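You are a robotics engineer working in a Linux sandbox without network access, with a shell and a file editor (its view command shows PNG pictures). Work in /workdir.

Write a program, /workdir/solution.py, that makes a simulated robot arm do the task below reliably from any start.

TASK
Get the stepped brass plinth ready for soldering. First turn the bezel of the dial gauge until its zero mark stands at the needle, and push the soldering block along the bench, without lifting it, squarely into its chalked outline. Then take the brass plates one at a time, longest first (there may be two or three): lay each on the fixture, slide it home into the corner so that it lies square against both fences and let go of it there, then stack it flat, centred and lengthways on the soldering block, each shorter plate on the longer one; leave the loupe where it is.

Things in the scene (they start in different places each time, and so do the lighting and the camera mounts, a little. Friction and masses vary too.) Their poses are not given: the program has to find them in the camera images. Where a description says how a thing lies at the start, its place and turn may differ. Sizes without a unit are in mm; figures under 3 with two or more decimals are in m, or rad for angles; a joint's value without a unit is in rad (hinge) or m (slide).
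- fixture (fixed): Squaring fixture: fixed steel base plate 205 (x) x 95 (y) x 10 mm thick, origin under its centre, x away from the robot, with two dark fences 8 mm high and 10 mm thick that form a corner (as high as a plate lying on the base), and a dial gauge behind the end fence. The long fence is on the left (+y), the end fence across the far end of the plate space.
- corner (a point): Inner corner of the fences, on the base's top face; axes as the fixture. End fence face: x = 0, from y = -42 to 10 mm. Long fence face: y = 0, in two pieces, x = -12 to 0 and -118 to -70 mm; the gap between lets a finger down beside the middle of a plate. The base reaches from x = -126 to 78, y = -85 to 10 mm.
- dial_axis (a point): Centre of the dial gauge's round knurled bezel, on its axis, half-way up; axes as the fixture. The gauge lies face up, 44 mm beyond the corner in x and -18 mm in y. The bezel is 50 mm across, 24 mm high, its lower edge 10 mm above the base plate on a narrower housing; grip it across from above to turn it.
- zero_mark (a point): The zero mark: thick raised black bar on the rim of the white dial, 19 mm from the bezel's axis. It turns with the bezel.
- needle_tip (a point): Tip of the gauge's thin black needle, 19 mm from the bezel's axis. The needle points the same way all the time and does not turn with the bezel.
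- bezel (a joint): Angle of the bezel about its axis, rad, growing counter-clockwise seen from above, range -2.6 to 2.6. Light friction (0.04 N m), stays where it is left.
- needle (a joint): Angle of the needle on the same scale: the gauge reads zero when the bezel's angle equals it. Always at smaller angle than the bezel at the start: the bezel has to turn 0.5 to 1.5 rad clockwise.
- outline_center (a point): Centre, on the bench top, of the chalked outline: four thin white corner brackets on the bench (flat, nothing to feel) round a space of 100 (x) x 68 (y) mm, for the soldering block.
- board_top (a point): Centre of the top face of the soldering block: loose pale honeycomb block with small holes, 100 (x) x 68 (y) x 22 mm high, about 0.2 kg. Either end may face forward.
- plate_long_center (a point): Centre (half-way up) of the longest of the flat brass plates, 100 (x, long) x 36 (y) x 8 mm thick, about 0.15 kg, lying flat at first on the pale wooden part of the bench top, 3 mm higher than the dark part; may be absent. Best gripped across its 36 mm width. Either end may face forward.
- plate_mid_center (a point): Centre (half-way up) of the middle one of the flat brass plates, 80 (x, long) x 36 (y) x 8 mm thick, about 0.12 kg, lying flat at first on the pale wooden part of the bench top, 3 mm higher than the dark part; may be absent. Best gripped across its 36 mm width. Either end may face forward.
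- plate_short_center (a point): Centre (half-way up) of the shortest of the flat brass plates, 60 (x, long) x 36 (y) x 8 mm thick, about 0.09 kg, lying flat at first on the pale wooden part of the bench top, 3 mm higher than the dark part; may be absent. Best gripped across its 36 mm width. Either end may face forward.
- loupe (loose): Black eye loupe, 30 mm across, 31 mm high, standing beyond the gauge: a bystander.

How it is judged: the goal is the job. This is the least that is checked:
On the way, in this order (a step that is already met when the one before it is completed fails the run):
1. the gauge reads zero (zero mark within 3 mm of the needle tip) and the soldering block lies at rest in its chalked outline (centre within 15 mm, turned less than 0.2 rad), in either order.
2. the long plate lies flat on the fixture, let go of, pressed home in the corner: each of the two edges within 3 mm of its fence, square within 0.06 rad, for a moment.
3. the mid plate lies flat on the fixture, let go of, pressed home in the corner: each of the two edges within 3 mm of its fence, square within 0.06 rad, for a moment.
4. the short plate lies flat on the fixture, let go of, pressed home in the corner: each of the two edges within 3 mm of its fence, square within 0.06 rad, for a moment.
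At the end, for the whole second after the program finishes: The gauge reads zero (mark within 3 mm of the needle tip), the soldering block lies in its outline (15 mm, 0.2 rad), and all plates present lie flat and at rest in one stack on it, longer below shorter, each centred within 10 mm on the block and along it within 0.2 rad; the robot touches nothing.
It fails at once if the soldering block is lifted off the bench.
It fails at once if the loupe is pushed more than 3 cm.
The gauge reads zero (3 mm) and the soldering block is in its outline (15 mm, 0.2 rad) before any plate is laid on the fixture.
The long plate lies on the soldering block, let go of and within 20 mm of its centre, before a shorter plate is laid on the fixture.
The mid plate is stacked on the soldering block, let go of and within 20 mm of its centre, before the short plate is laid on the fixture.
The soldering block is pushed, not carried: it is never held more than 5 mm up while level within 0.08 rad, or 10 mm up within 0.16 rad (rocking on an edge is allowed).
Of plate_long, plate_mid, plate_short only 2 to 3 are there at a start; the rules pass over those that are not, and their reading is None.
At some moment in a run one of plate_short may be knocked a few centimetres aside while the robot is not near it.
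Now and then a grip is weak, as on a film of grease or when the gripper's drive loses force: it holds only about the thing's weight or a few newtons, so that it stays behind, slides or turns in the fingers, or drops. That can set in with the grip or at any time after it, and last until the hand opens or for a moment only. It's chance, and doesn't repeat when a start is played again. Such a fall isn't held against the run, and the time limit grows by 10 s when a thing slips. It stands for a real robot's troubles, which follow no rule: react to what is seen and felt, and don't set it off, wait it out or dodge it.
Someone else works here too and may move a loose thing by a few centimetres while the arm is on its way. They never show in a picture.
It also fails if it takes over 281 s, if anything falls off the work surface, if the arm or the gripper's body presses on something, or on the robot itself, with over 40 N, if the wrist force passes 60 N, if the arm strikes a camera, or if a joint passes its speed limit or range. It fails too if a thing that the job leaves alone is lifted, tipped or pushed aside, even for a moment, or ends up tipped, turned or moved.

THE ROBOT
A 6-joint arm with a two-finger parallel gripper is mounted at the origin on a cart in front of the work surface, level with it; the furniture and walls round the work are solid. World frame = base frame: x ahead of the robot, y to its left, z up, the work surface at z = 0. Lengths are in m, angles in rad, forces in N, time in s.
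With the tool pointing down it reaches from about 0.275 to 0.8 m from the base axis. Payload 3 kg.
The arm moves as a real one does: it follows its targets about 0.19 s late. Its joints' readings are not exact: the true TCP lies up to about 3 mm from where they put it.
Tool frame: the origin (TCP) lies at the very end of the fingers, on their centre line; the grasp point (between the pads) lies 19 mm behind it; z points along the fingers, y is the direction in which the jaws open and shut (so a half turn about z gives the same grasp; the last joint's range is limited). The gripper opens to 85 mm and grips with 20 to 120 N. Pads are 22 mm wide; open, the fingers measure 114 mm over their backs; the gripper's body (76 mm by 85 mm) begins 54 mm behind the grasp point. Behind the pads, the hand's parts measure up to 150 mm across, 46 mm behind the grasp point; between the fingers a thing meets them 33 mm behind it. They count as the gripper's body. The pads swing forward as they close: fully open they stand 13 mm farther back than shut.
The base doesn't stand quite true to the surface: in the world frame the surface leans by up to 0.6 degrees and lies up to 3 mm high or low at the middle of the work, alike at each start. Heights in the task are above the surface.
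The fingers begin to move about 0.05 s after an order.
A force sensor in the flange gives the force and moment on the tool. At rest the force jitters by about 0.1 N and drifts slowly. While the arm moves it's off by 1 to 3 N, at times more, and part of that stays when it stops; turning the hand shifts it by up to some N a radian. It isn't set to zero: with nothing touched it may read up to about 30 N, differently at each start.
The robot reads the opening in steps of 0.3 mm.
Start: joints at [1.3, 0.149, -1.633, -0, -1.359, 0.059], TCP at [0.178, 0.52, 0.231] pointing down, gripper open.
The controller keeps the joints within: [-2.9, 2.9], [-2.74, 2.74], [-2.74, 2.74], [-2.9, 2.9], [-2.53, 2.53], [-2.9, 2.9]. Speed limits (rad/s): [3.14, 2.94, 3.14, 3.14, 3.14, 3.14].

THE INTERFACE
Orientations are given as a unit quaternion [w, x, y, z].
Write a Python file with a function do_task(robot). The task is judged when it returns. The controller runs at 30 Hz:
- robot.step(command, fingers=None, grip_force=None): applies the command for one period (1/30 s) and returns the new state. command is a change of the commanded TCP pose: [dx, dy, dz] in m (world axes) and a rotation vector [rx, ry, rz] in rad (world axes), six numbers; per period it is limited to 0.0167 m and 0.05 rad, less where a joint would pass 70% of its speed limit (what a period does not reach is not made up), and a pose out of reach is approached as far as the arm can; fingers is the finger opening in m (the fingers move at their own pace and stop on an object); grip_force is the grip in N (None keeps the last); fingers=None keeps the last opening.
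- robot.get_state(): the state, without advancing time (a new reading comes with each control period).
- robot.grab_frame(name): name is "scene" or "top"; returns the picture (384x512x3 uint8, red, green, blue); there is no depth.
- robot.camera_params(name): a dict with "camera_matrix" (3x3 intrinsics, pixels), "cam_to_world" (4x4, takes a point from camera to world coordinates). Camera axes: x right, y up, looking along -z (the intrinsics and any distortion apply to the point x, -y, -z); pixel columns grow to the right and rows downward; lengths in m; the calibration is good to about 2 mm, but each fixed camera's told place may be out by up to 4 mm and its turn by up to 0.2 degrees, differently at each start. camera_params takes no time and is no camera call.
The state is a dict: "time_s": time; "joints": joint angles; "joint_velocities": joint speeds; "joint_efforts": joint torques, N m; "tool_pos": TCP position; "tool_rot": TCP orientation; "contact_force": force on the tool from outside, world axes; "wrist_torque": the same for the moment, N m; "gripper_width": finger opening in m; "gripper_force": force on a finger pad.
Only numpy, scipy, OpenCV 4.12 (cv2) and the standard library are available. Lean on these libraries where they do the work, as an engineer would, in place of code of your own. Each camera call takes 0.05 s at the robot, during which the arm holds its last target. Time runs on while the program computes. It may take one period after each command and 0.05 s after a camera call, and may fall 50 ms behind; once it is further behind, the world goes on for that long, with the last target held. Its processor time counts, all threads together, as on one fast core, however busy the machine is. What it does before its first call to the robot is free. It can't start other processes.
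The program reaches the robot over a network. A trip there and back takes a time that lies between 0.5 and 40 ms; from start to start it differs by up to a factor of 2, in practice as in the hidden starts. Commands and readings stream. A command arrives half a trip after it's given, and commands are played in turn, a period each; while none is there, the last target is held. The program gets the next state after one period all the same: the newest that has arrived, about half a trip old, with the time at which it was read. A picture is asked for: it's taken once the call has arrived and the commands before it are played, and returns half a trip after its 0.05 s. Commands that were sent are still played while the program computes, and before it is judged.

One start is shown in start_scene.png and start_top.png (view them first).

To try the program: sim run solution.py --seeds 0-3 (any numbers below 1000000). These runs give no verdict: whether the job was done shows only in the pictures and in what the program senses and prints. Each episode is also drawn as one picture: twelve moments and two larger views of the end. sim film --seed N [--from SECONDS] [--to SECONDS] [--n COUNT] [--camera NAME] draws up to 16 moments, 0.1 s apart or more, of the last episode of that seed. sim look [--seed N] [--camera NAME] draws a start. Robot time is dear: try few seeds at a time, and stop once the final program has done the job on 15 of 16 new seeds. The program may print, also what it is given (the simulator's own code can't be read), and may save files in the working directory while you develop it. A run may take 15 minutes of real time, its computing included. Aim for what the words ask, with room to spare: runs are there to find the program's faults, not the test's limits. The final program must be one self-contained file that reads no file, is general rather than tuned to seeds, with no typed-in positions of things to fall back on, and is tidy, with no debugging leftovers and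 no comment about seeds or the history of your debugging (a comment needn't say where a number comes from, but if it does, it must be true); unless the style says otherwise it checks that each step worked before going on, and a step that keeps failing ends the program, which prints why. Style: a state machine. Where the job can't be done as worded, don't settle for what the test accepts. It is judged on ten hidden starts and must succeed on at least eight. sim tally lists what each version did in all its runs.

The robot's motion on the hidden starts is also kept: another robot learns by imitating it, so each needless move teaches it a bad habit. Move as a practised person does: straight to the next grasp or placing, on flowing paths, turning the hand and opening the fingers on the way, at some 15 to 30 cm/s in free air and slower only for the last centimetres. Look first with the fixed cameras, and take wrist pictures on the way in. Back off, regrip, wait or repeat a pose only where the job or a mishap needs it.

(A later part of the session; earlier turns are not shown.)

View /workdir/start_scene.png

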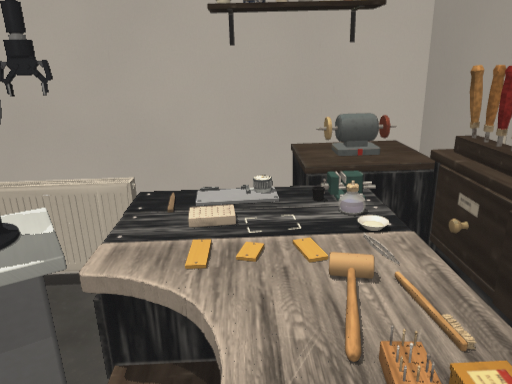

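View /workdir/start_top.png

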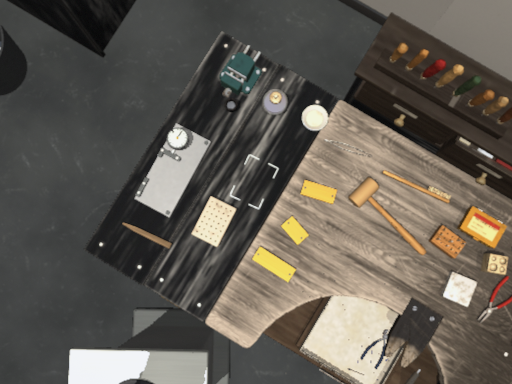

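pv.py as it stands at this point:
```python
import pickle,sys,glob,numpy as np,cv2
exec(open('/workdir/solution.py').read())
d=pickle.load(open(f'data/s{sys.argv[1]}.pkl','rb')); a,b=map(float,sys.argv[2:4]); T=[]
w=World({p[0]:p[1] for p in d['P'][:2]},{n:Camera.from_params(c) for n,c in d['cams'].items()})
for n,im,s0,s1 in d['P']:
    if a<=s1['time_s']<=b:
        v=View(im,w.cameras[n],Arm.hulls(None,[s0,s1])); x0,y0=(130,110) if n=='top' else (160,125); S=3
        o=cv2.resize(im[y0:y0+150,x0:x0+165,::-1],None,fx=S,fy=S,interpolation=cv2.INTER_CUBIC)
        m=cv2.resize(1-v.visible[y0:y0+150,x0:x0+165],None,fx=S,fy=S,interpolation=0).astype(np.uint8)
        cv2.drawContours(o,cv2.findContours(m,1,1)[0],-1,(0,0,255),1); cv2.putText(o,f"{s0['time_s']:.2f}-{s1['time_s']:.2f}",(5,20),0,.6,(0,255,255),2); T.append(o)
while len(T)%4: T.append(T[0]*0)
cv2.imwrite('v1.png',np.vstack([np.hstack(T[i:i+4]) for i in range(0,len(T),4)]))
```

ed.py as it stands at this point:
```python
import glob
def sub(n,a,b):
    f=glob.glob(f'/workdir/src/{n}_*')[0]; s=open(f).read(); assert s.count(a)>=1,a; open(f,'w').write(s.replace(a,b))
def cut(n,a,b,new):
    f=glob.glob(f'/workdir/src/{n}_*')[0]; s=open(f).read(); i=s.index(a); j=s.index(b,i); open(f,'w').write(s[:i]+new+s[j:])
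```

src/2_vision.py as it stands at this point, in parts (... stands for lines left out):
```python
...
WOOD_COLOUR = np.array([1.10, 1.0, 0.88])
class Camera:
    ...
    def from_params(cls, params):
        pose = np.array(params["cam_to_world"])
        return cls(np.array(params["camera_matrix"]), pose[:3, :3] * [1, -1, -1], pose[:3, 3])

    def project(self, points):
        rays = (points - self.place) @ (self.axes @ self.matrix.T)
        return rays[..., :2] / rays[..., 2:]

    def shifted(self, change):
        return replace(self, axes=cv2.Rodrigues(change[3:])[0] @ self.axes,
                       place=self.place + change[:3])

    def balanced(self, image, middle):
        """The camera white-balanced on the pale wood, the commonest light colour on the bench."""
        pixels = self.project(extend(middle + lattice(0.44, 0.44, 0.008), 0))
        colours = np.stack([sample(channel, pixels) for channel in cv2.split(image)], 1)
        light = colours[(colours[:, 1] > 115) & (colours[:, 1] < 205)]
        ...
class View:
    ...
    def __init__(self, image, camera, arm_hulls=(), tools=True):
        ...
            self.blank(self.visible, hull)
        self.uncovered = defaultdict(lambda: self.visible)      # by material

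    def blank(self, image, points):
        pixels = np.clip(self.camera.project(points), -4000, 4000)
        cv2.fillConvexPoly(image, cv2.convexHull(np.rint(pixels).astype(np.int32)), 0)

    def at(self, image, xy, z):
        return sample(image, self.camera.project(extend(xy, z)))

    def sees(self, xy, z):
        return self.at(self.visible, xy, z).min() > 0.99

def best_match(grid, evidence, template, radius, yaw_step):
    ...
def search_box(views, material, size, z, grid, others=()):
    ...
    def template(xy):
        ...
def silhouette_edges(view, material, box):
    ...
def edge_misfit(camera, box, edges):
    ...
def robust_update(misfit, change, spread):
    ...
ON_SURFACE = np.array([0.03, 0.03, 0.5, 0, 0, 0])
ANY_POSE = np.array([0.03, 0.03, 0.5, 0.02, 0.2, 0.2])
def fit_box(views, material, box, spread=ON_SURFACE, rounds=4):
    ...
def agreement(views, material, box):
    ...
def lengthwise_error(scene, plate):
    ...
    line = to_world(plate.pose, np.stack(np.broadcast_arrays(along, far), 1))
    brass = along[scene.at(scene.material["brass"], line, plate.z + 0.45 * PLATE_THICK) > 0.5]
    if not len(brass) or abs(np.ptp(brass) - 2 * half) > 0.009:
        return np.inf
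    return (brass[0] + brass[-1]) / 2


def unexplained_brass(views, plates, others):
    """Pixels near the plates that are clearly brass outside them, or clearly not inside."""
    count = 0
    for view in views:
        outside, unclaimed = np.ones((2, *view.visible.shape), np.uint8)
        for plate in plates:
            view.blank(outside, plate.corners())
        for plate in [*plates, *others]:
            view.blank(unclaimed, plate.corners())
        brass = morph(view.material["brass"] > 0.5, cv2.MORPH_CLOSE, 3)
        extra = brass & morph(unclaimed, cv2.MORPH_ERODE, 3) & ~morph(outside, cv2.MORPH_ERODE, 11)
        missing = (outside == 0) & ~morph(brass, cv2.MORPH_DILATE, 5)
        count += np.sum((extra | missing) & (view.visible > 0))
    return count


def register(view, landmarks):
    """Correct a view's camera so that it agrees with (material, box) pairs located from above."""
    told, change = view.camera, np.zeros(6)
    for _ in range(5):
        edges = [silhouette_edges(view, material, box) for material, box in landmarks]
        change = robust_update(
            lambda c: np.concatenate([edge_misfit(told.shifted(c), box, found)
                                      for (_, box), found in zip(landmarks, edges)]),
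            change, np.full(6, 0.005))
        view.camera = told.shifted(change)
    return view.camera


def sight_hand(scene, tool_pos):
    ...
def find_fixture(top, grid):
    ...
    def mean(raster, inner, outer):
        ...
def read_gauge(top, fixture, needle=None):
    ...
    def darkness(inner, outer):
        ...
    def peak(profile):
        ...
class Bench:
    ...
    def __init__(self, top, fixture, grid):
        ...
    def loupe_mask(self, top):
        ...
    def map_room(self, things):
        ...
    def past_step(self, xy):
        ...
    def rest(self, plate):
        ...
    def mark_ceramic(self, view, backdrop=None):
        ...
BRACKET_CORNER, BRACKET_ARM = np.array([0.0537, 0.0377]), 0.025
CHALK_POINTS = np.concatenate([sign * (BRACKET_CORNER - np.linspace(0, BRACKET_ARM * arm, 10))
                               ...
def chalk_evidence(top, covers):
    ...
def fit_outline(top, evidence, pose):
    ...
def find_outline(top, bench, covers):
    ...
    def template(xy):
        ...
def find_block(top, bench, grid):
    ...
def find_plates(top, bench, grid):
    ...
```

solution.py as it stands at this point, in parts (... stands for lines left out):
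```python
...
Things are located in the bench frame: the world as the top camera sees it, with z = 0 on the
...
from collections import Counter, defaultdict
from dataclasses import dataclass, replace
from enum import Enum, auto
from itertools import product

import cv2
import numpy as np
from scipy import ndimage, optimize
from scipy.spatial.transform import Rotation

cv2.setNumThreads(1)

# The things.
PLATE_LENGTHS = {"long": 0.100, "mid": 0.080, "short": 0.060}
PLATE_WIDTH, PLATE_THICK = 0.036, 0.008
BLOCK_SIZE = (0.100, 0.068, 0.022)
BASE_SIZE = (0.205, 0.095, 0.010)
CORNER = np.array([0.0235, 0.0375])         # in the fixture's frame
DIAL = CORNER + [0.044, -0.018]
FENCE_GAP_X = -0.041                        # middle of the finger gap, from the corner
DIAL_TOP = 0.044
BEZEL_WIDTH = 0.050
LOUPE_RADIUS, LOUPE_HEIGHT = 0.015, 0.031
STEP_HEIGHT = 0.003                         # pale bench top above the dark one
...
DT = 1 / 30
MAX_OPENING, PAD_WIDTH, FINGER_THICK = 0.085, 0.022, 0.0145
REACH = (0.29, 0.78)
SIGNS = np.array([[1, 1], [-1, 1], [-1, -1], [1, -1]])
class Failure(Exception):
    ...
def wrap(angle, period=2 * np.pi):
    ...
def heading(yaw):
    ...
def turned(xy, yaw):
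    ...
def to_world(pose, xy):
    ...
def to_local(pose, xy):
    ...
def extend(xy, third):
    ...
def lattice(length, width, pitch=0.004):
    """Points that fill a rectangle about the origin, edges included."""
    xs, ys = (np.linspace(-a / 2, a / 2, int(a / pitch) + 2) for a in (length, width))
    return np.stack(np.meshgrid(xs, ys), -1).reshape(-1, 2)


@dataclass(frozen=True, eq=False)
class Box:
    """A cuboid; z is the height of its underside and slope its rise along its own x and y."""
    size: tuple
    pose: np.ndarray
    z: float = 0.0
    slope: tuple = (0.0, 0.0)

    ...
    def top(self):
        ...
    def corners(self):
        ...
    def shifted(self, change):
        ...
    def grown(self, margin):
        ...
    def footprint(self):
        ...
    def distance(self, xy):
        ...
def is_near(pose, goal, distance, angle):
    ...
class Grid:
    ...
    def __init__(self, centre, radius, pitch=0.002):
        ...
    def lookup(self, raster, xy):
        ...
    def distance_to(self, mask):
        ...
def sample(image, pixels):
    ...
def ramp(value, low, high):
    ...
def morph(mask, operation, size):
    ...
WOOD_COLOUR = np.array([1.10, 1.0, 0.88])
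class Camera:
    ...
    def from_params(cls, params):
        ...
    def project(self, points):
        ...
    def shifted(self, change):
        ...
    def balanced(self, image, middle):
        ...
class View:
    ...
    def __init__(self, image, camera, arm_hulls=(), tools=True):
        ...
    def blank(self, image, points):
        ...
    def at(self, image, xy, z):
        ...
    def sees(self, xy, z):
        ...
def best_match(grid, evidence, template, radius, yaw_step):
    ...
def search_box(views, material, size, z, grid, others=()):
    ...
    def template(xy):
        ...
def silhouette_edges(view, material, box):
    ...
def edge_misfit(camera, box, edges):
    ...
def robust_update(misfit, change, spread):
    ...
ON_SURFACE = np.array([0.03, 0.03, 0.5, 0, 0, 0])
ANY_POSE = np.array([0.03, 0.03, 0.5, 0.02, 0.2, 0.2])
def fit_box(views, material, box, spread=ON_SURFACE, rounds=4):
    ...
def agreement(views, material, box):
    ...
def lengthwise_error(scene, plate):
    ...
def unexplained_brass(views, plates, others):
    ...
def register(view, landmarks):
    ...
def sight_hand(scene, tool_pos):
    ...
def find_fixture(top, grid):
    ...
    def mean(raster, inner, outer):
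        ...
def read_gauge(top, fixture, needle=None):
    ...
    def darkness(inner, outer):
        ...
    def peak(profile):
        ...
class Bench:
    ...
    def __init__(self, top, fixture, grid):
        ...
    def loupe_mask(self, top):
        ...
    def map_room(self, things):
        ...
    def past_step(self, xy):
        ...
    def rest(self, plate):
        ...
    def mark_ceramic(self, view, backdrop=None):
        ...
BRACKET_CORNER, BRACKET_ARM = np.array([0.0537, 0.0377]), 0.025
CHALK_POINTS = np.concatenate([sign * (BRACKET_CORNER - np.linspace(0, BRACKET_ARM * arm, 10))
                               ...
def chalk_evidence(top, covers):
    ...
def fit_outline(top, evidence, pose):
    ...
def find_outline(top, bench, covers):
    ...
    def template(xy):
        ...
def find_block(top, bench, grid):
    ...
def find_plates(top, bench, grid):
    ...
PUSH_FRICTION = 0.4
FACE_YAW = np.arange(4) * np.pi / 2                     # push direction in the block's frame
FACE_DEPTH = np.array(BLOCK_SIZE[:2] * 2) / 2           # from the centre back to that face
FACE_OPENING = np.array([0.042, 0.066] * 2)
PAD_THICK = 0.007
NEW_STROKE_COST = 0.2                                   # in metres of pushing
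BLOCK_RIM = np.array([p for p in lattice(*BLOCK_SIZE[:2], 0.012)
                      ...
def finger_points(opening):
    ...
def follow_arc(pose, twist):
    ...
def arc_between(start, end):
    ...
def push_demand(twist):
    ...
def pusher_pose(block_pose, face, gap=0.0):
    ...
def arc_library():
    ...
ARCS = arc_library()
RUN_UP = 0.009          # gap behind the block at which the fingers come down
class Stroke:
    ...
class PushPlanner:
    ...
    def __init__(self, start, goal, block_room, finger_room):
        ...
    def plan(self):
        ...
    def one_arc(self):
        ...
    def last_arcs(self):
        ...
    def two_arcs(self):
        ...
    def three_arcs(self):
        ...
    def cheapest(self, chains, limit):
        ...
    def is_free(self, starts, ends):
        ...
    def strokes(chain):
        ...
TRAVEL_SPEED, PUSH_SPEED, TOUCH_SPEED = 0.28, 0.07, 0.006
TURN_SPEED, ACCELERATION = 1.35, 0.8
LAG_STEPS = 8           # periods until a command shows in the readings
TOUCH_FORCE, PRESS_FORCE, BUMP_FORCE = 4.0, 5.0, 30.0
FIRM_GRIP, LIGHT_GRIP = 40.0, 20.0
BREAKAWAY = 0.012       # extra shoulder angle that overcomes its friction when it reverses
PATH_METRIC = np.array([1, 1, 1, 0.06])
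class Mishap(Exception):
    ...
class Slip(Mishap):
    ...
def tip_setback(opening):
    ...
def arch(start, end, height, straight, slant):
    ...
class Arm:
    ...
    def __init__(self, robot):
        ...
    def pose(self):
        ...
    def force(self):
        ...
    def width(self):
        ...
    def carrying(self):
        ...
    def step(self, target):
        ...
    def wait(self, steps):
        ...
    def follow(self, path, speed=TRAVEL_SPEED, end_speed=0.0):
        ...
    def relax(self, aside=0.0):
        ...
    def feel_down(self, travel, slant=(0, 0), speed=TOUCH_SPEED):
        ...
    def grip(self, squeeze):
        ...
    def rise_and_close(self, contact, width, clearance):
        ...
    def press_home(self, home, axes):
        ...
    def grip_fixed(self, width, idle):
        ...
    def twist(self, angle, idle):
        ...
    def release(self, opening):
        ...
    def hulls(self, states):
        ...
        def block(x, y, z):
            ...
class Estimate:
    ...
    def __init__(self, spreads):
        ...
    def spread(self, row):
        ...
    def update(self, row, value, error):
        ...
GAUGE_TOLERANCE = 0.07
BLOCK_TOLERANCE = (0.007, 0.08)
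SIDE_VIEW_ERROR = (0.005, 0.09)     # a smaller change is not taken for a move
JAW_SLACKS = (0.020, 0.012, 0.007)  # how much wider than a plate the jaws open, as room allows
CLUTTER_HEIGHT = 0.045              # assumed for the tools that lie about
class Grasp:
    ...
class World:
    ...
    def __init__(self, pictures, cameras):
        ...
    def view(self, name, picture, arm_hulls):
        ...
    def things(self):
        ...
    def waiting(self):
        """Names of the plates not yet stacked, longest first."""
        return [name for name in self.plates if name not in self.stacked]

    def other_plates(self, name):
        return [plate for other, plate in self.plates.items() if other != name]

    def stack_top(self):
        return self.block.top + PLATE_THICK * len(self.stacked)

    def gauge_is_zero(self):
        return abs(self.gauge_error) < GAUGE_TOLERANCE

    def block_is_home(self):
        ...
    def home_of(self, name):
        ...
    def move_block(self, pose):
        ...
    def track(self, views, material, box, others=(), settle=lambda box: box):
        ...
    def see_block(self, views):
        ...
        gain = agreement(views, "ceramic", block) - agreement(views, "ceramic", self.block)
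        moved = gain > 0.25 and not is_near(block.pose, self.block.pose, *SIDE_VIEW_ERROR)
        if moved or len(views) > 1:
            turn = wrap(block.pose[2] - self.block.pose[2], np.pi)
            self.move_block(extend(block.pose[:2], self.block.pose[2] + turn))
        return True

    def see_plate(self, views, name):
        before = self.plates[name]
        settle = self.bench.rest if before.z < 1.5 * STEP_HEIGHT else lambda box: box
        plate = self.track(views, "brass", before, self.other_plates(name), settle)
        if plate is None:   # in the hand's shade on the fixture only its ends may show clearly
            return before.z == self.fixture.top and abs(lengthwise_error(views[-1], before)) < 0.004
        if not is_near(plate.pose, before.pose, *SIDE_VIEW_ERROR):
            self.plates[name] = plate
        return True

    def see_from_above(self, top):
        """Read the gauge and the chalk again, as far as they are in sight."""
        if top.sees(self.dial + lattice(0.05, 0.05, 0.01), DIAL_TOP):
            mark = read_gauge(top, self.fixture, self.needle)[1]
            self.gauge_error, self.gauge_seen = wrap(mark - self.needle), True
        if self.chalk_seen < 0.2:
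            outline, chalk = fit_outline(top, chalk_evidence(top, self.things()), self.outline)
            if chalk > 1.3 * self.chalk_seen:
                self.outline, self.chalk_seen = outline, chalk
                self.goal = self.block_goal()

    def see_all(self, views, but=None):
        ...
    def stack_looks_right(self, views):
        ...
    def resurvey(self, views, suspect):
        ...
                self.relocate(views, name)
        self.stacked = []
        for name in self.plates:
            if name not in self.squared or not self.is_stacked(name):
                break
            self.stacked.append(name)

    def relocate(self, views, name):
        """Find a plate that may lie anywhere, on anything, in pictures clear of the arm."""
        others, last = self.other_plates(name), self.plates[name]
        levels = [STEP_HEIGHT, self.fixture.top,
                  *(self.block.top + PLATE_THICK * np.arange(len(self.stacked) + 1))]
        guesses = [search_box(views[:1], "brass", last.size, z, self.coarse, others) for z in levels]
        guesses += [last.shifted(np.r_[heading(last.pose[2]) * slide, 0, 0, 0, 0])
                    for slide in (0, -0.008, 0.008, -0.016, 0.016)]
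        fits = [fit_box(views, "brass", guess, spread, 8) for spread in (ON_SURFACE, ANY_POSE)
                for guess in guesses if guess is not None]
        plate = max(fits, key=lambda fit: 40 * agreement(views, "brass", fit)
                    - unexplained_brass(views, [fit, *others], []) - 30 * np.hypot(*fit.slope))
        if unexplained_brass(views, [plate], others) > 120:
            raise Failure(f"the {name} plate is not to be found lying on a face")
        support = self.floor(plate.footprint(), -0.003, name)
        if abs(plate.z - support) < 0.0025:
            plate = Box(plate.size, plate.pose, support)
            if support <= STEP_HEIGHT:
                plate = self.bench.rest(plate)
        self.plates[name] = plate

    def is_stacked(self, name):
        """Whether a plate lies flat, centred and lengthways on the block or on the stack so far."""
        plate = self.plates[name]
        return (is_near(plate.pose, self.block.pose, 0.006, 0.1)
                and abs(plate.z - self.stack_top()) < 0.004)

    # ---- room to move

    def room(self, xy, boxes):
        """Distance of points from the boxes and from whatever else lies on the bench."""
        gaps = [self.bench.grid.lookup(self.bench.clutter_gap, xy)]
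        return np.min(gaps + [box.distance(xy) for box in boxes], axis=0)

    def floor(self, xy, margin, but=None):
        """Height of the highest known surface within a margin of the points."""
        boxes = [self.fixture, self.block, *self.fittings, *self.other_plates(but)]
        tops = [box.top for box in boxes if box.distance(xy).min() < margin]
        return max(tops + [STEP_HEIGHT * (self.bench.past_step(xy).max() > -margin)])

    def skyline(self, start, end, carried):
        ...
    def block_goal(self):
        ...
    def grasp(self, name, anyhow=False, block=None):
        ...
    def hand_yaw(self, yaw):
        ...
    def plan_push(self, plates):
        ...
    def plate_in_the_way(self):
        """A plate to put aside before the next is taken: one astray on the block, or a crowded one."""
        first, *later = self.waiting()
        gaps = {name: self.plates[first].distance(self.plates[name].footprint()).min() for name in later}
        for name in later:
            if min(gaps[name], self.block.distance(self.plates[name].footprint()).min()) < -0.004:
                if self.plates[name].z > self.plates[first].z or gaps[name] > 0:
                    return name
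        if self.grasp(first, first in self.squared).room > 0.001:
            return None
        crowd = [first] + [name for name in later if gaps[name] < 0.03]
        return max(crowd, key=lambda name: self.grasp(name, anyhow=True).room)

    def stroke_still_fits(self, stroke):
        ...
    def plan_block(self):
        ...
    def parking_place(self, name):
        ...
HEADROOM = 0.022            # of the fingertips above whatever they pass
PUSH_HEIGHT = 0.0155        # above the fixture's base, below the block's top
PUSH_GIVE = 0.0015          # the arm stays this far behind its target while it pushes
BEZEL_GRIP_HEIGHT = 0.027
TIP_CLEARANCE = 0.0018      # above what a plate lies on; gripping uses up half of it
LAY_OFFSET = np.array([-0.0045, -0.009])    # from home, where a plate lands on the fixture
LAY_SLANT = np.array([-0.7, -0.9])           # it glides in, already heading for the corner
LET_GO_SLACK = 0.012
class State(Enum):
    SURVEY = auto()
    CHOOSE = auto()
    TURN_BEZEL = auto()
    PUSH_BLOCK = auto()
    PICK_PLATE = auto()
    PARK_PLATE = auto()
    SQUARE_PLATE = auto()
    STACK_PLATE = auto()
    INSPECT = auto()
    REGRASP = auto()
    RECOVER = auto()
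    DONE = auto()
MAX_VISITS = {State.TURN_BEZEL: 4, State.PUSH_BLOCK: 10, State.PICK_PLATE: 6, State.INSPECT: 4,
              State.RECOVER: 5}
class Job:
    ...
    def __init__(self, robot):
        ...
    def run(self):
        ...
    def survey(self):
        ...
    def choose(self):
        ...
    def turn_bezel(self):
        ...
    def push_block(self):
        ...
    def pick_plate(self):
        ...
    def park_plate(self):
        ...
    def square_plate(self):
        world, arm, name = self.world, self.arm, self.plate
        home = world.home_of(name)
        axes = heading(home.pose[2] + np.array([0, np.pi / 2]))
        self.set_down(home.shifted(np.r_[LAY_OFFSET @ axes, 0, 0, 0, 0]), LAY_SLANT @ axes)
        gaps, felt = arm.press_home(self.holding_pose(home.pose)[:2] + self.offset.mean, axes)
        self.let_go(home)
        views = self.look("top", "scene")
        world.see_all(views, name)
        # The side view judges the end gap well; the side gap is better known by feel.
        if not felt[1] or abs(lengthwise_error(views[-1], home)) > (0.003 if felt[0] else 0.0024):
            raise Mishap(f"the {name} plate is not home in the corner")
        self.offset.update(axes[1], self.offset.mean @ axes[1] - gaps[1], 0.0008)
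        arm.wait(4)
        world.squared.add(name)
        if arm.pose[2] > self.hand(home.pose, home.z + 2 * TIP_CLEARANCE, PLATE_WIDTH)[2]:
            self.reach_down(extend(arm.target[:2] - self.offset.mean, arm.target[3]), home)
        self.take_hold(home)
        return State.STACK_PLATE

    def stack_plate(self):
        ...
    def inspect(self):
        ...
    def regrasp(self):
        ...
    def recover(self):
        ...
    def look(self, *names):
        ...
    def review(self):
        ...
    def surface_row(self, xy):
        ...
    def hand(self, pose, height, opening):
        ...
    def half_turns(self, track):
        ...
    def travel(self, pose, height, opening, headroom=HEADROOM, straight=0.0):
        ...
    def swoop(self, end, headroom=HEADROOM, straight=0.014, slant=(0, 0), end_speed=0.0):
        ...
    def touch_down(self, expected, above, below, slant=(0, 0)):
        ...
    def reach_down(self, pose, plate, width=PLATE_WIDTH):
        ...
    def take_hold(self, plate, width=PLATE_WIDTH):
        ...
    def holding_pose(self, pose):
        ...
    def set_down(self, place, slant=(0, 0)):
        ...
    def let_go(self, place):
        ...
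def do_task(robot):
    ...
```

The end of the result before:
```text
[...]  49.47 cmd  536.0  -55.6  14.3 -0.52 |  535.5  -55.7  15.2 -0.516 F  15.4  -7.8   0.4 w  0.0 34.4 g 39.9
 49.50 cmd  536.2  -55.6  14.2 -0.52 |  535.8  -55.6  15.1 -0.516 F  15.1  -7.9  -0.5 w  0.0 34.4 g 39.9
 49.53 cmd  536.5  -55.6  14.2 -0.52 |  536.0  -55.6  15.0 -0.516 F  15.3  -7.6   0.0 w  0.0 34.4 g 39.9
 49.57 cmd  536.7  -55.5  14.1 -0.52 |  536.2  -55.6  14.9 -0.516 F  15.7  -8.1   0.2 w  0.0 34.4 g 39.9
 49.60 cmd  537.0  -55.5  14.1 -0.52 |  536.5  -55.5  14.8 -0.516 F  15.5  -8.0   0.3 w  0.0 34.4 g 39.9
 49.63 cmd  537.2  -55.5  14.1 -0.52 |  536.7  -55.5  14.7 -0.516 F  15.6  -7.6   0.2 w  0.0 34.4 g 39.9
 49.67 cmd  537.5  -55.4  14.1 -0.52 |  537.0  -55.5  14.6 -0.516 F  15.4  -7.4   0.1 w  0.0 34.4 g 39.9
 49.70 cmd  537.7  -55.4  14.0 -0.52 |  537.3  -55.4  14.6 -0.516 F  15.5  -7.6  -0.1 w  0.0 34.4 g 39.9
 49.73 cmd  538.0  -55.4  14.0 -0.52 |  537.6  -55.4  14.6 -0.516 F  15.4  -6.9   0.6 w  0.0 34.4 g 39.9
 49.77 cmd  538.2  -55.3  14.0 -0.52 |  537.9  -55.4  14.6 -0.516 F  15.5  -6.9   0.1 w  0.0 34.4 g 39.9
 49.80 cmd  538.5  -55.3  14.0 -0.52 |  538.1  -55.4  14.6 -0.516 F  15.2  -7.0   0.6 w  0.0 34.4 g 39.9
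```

```bash
cd /workdir; python3 pv.py 55 54 61; cp v1.png v2.png; python3 pv.py 20 60 71
```

View /workdir/v2.png

View /workdir/v1.png

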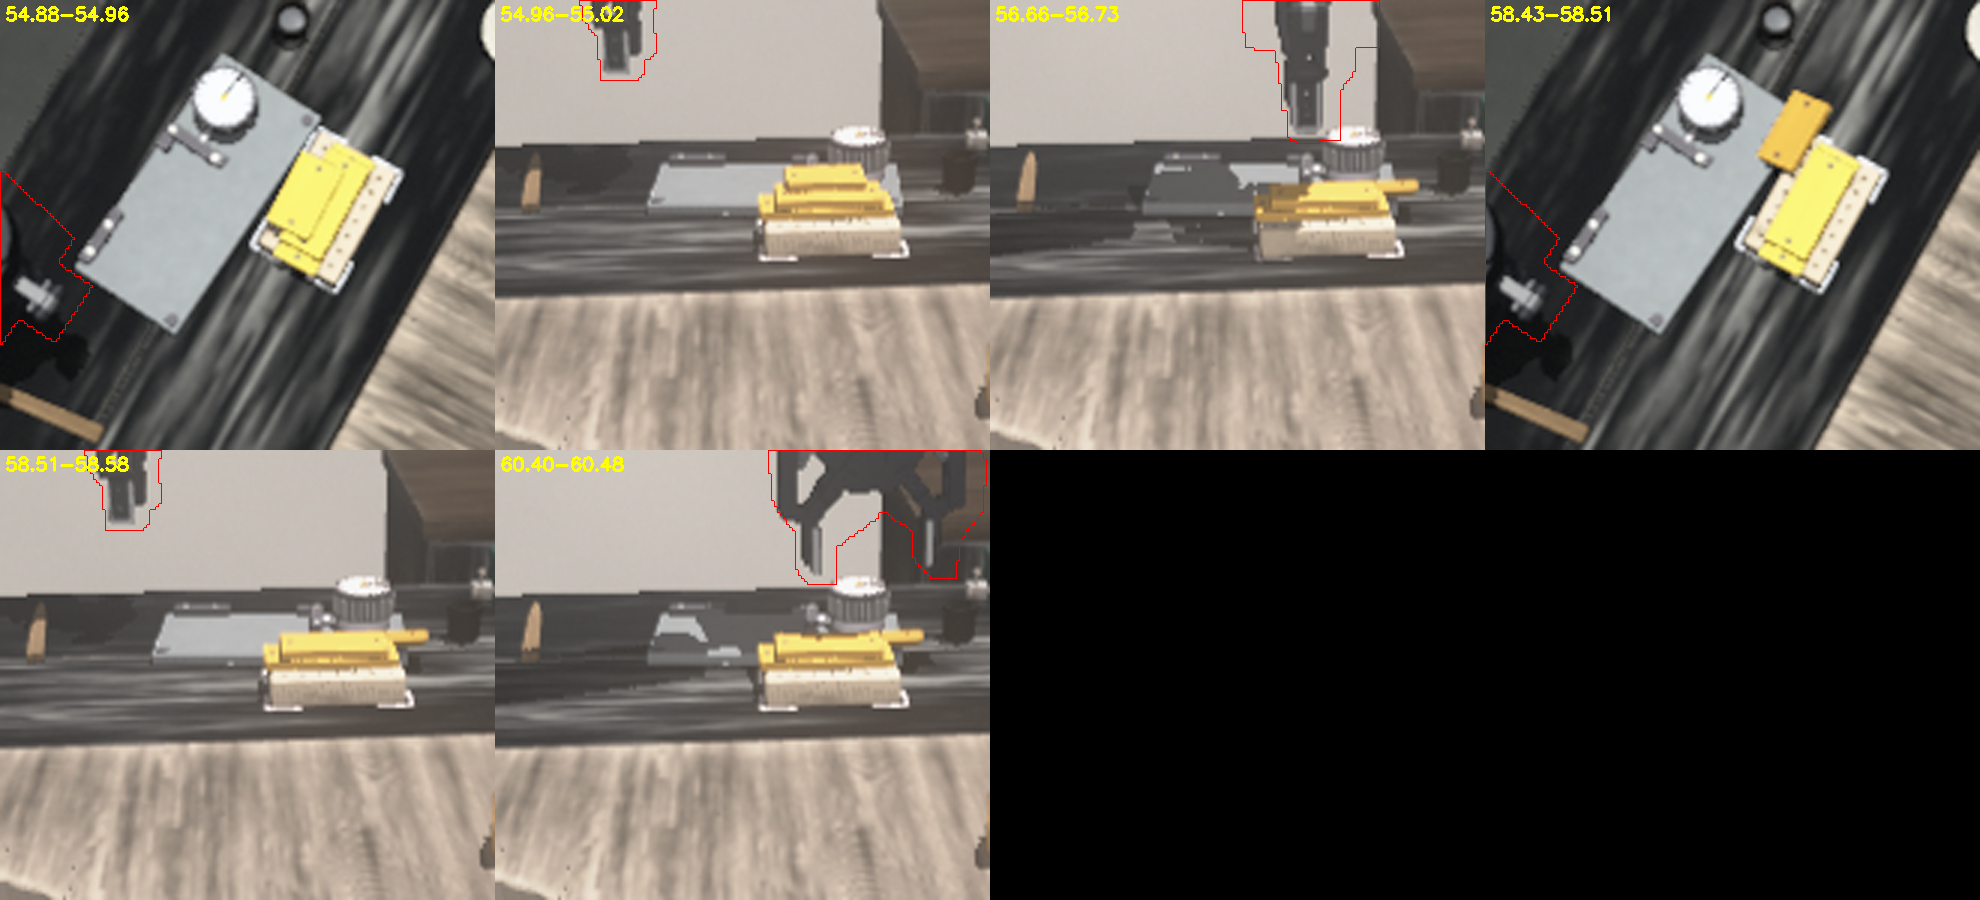

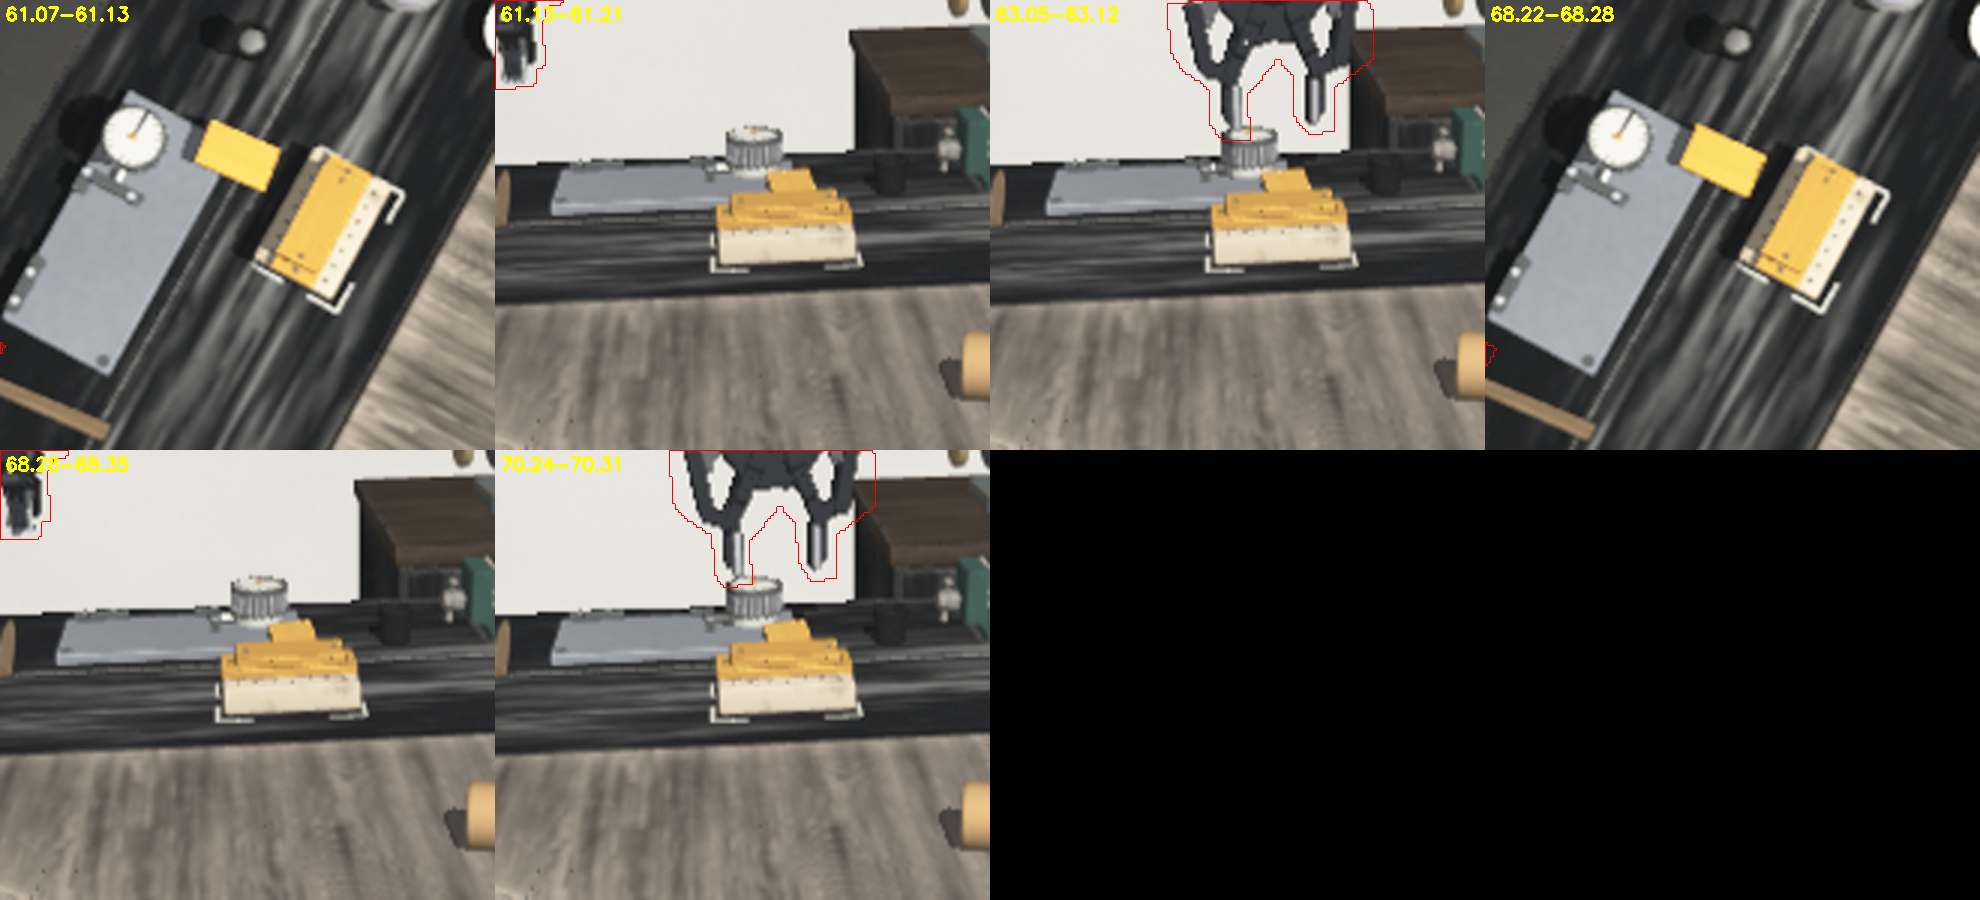

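```bash
cd /workdir && sed -n 108,145p src/2_vision.py; python3 - <<'E'
from ed import *
sub(1,"from scipy.spatial.transform","from scipy.spatial import ConvexHull\nfrom scipy.spatial.transform")
cut(1,"    def shifted(self, change):\n        \"\"\"The box after","    def grown",'''    def shifted(self, change):
        return replace(self, pose=self.pose + change)

''')
sub(1,"slope its rise along its own x and y","slope its tilt along its own x and y")
cut(2,"def unexplained_brass","def register",'''def unexplained_brass(views, plates, others, covers=()):
    """Pixels near the plates that are clearly brass outside them, or clearly not inside."""
    count = 0
    for view in views:
        inside, claimed = view.silhouette(plates), view.silhouette([*plates, *others])
        brass = morph(view.material["brass"] > 0.5, cv2.MORPH_CLOSE, 3)
        extra = brass & morph(inside, cv2.MORPH_DILATE, 11) & ~morph(claimed, cv2.MORPH_DILATE, 3)
        missing = inside & ~view.silhouette(covers) & ~morph(brass, cv2.MORPH_DILATE, 5)
        count += np.sum((extra | missing) & (view.visible > 0))
    return count


''')
sub(2,'''    def at(self, image, xy, z):''','''    def silhouette(self, boxes):
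        outside = np.ones(self.visible.shape, np.uint8)
        for box in boxes:
            self.blank(outside, box.corners())
        return outside == 0

    def at(self, image, xy, z):''')
cut(5,"    def see_plate","    def see_from_above",'''    def see_plate(self, views, name):
        before, others = self.plates[name], self.other_plates(name)
        covers = [self.block] if before.z < self.block.top else []
        doubt = unexplained_brass(views, [before], others, covers)
        if doubt < 3:
            return True
        settle = self.bench.rest if before.z < 1.5 * STEP_HEIGHT else lambda box: box
        plate = self.track(views, "brass", before, others, settle)
        if plate is not None and not is_near(plate.pose, before.pose, *SIDE_VIEW_ERROR):
            self.plates[name] = plate
        return plate is not None or doubt < 15

''')
cut(5,"    def relocate","    def is_stacked",'''    def relocate(self, views, name):
        """Find a plate that may lie anywhere, on anything, in pictures clear of the arm."""
        others, last = self.other_plates(name), self.plates[name]
        levels = [STEP_HEIGHT, self.fixture.top,
                  *(self.block.top + PLATE_THICK * np.arange(len(self.stacked) + 1))]
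        guesses = [search_box(views[:1], "brass", last.size, z, self.coarse, others)
                   for z in levels]
        guesses += [last.shifted(extend(heading(last.pose[2]) * slide, 0))
                    for slide in (0, -0.008, 0.008, -0.016, 0.016)]
        fits = []
        for plate, overlap in product(filter(None, guesses), (0.001, 0.004)):
            supports = [box for box in self.solids(name) if box.top < plate.z + 0.013]
            for _ in range(3):
                plate = self.settle(fit_box(views, "brass", plate, 3), supports, overlap)
            fits.append(plate)
        plate = max(fits, key=lambda fit: 40 * agreement(views, "brass", fit)
                    - unexplained_brass(views, [fit, *others], []) - 10 * np.hypot(*fit.slope))
        if unexplained_brass(views[:1], [plate], others) > 80:
            raise Failure(f"the {name} plate is not to be found lying on a face")
        self.plates[name] = plate

    def settle(self, plate, supports, overlap):
        """The plate as it comes to rest on the bench and on the supports that it overlaps."""
        local = lattice(*plate.size[:2], 0.002) * np.cos(plate.slope)
        xy = to_world(plate.pose, local)
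        heights = np.max([STEP_HEIGHT * (self.bench.past_step(xy) > 0)]
                         + [box.top * (box.distance(xy) < -overlap) for box in supports], axis=0)
        # It lies on the facet, of the ground's convex hull, that is lowest under its centre.
        facets = ConvexHull(np.vstack([extend(local, heights), [0, 0, -1]])).equations
        facets = facets[facets[:, 2] > 0.1]
        *rise, _, z = min(-facets / facets[:, 2:3], key=lambda plane: plane[3]).round(6)
        return Box(plate.size, plate.pose, z, tuple(np.arctan(rise)))

''')
sub(5,'''    def stack_top(self):''','''    def solids(self, but):
        return [self.fixture, self.block, *self.fittings, *self.other_plates(but)]

    def stack_top(self):''')
sub(5,'''        boxes = [self.fixture, self.block, *self.fittings, *self.other_plates(but)]
        tops = [box.top for box in boxes if''','''        tops = [box.top for box in self.solids(but) if''')
sub(5,'''        if self.grasp(first, first in self.squared).room > 0.001:
            return None
''','''        if self.grasp(first, first in self.squared).room > 0.001:
            # Held at a tilt it would pass over the end fence, so it is laid flat first.
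            tilted = abs(self.plates[first].slope[0]) * PLATE_LENGTHS[first] > 0.006
            return first if tilted and first not in self.squared else None
''')
sub(5,'"""A plate to put aside before the next is taken: one astray on the block, or a crowded one."""','"""A plate to put aside before the next is taken: one astray, crowded or tilted."""')
sub(6,"home.shifted(np.r_[LAY_OFFSET @ axes, 0, 0, 0, 0])","home.shifted(extend(LAY_OFFSET @ axes, 0))")
E
```

```text
    Returns the edge points as weights of the box's corners, their outward normals in the
    picture, the positions measured along those normals, and how many points were in sight.
    """
    pixels = view.camera.project(box.corners())
    hull = cv2.convexHull(pixels.astype(np.float32), returnPoints=False).ravel()
    weights, normals = [np.empty((0, 8))], [np.empty((0, 2))]
    for a, b in zip(hull, np.roll(hull, -1)):
        along = pixels[b] - pixels[a]
        length = np.linalg.norm(along)
        if length > 2.5:
            share = np.linspace(1.2, length - 1.2, max(int(length / 1.5), 1))[:, None] / length
            weights.append((1 - share) * np.eye(8)[a] + share * np.eye(8)[b])
            normals.append(np.tile([along[1] / length, -along[0] / length], (len(share), 1)))
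    weights, normals = np.vstack(weights), np.vstack(normals)
    points = view.camera.project(weights @ box.corners())
    probes = points[:, None] + normals[:, None] * np.arange(-3.25, 3.5, 0.5)[:, None]
    profile = sample(view.material[material], probes)
    in_sight = sample(view.uncovered[material], probes).min(1) > 0.99
    found = in_sight & (profile[:, :6].max(1) > 0.65) & (profile[:, -2:].max(1) < 0.35)
    profile = np.maximum.accumulate(profile[:, ::-1], axis=1)     # closes holes and screws
    measured = (points * normals).sum(1) + 0.5 * ramp(profile, 0.3, 0.7).sum(1) - 3.5
    return weights[found], normals[found], measured[found], in_sight.sum()


def edge_misfit(camera, box, edges):
    weights, normals, measured, _ = edges
    return (camera.project(weights @ box.corners()) * normals).sum(1) - measured


def robust_update(misfit, change, spread):
    """Reweighted Gauss-Newton step on pixel misfits; spread is each parameter's prior range."""
    free = np.flatnonzero(spread)
    units = np.diag(spread)[free]
    base = misfit(change)
    jacobian = np.stack([(misfit(change + 0.01 * unit) - base) / 0.01 for unit in units], 1)
    step = np.zeros(len(free))
    for scale in (3.0, 1.0, 0.5):
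        weight = 2 / (1 + ((base + jacobian @ step) / scale) ** 2)
```

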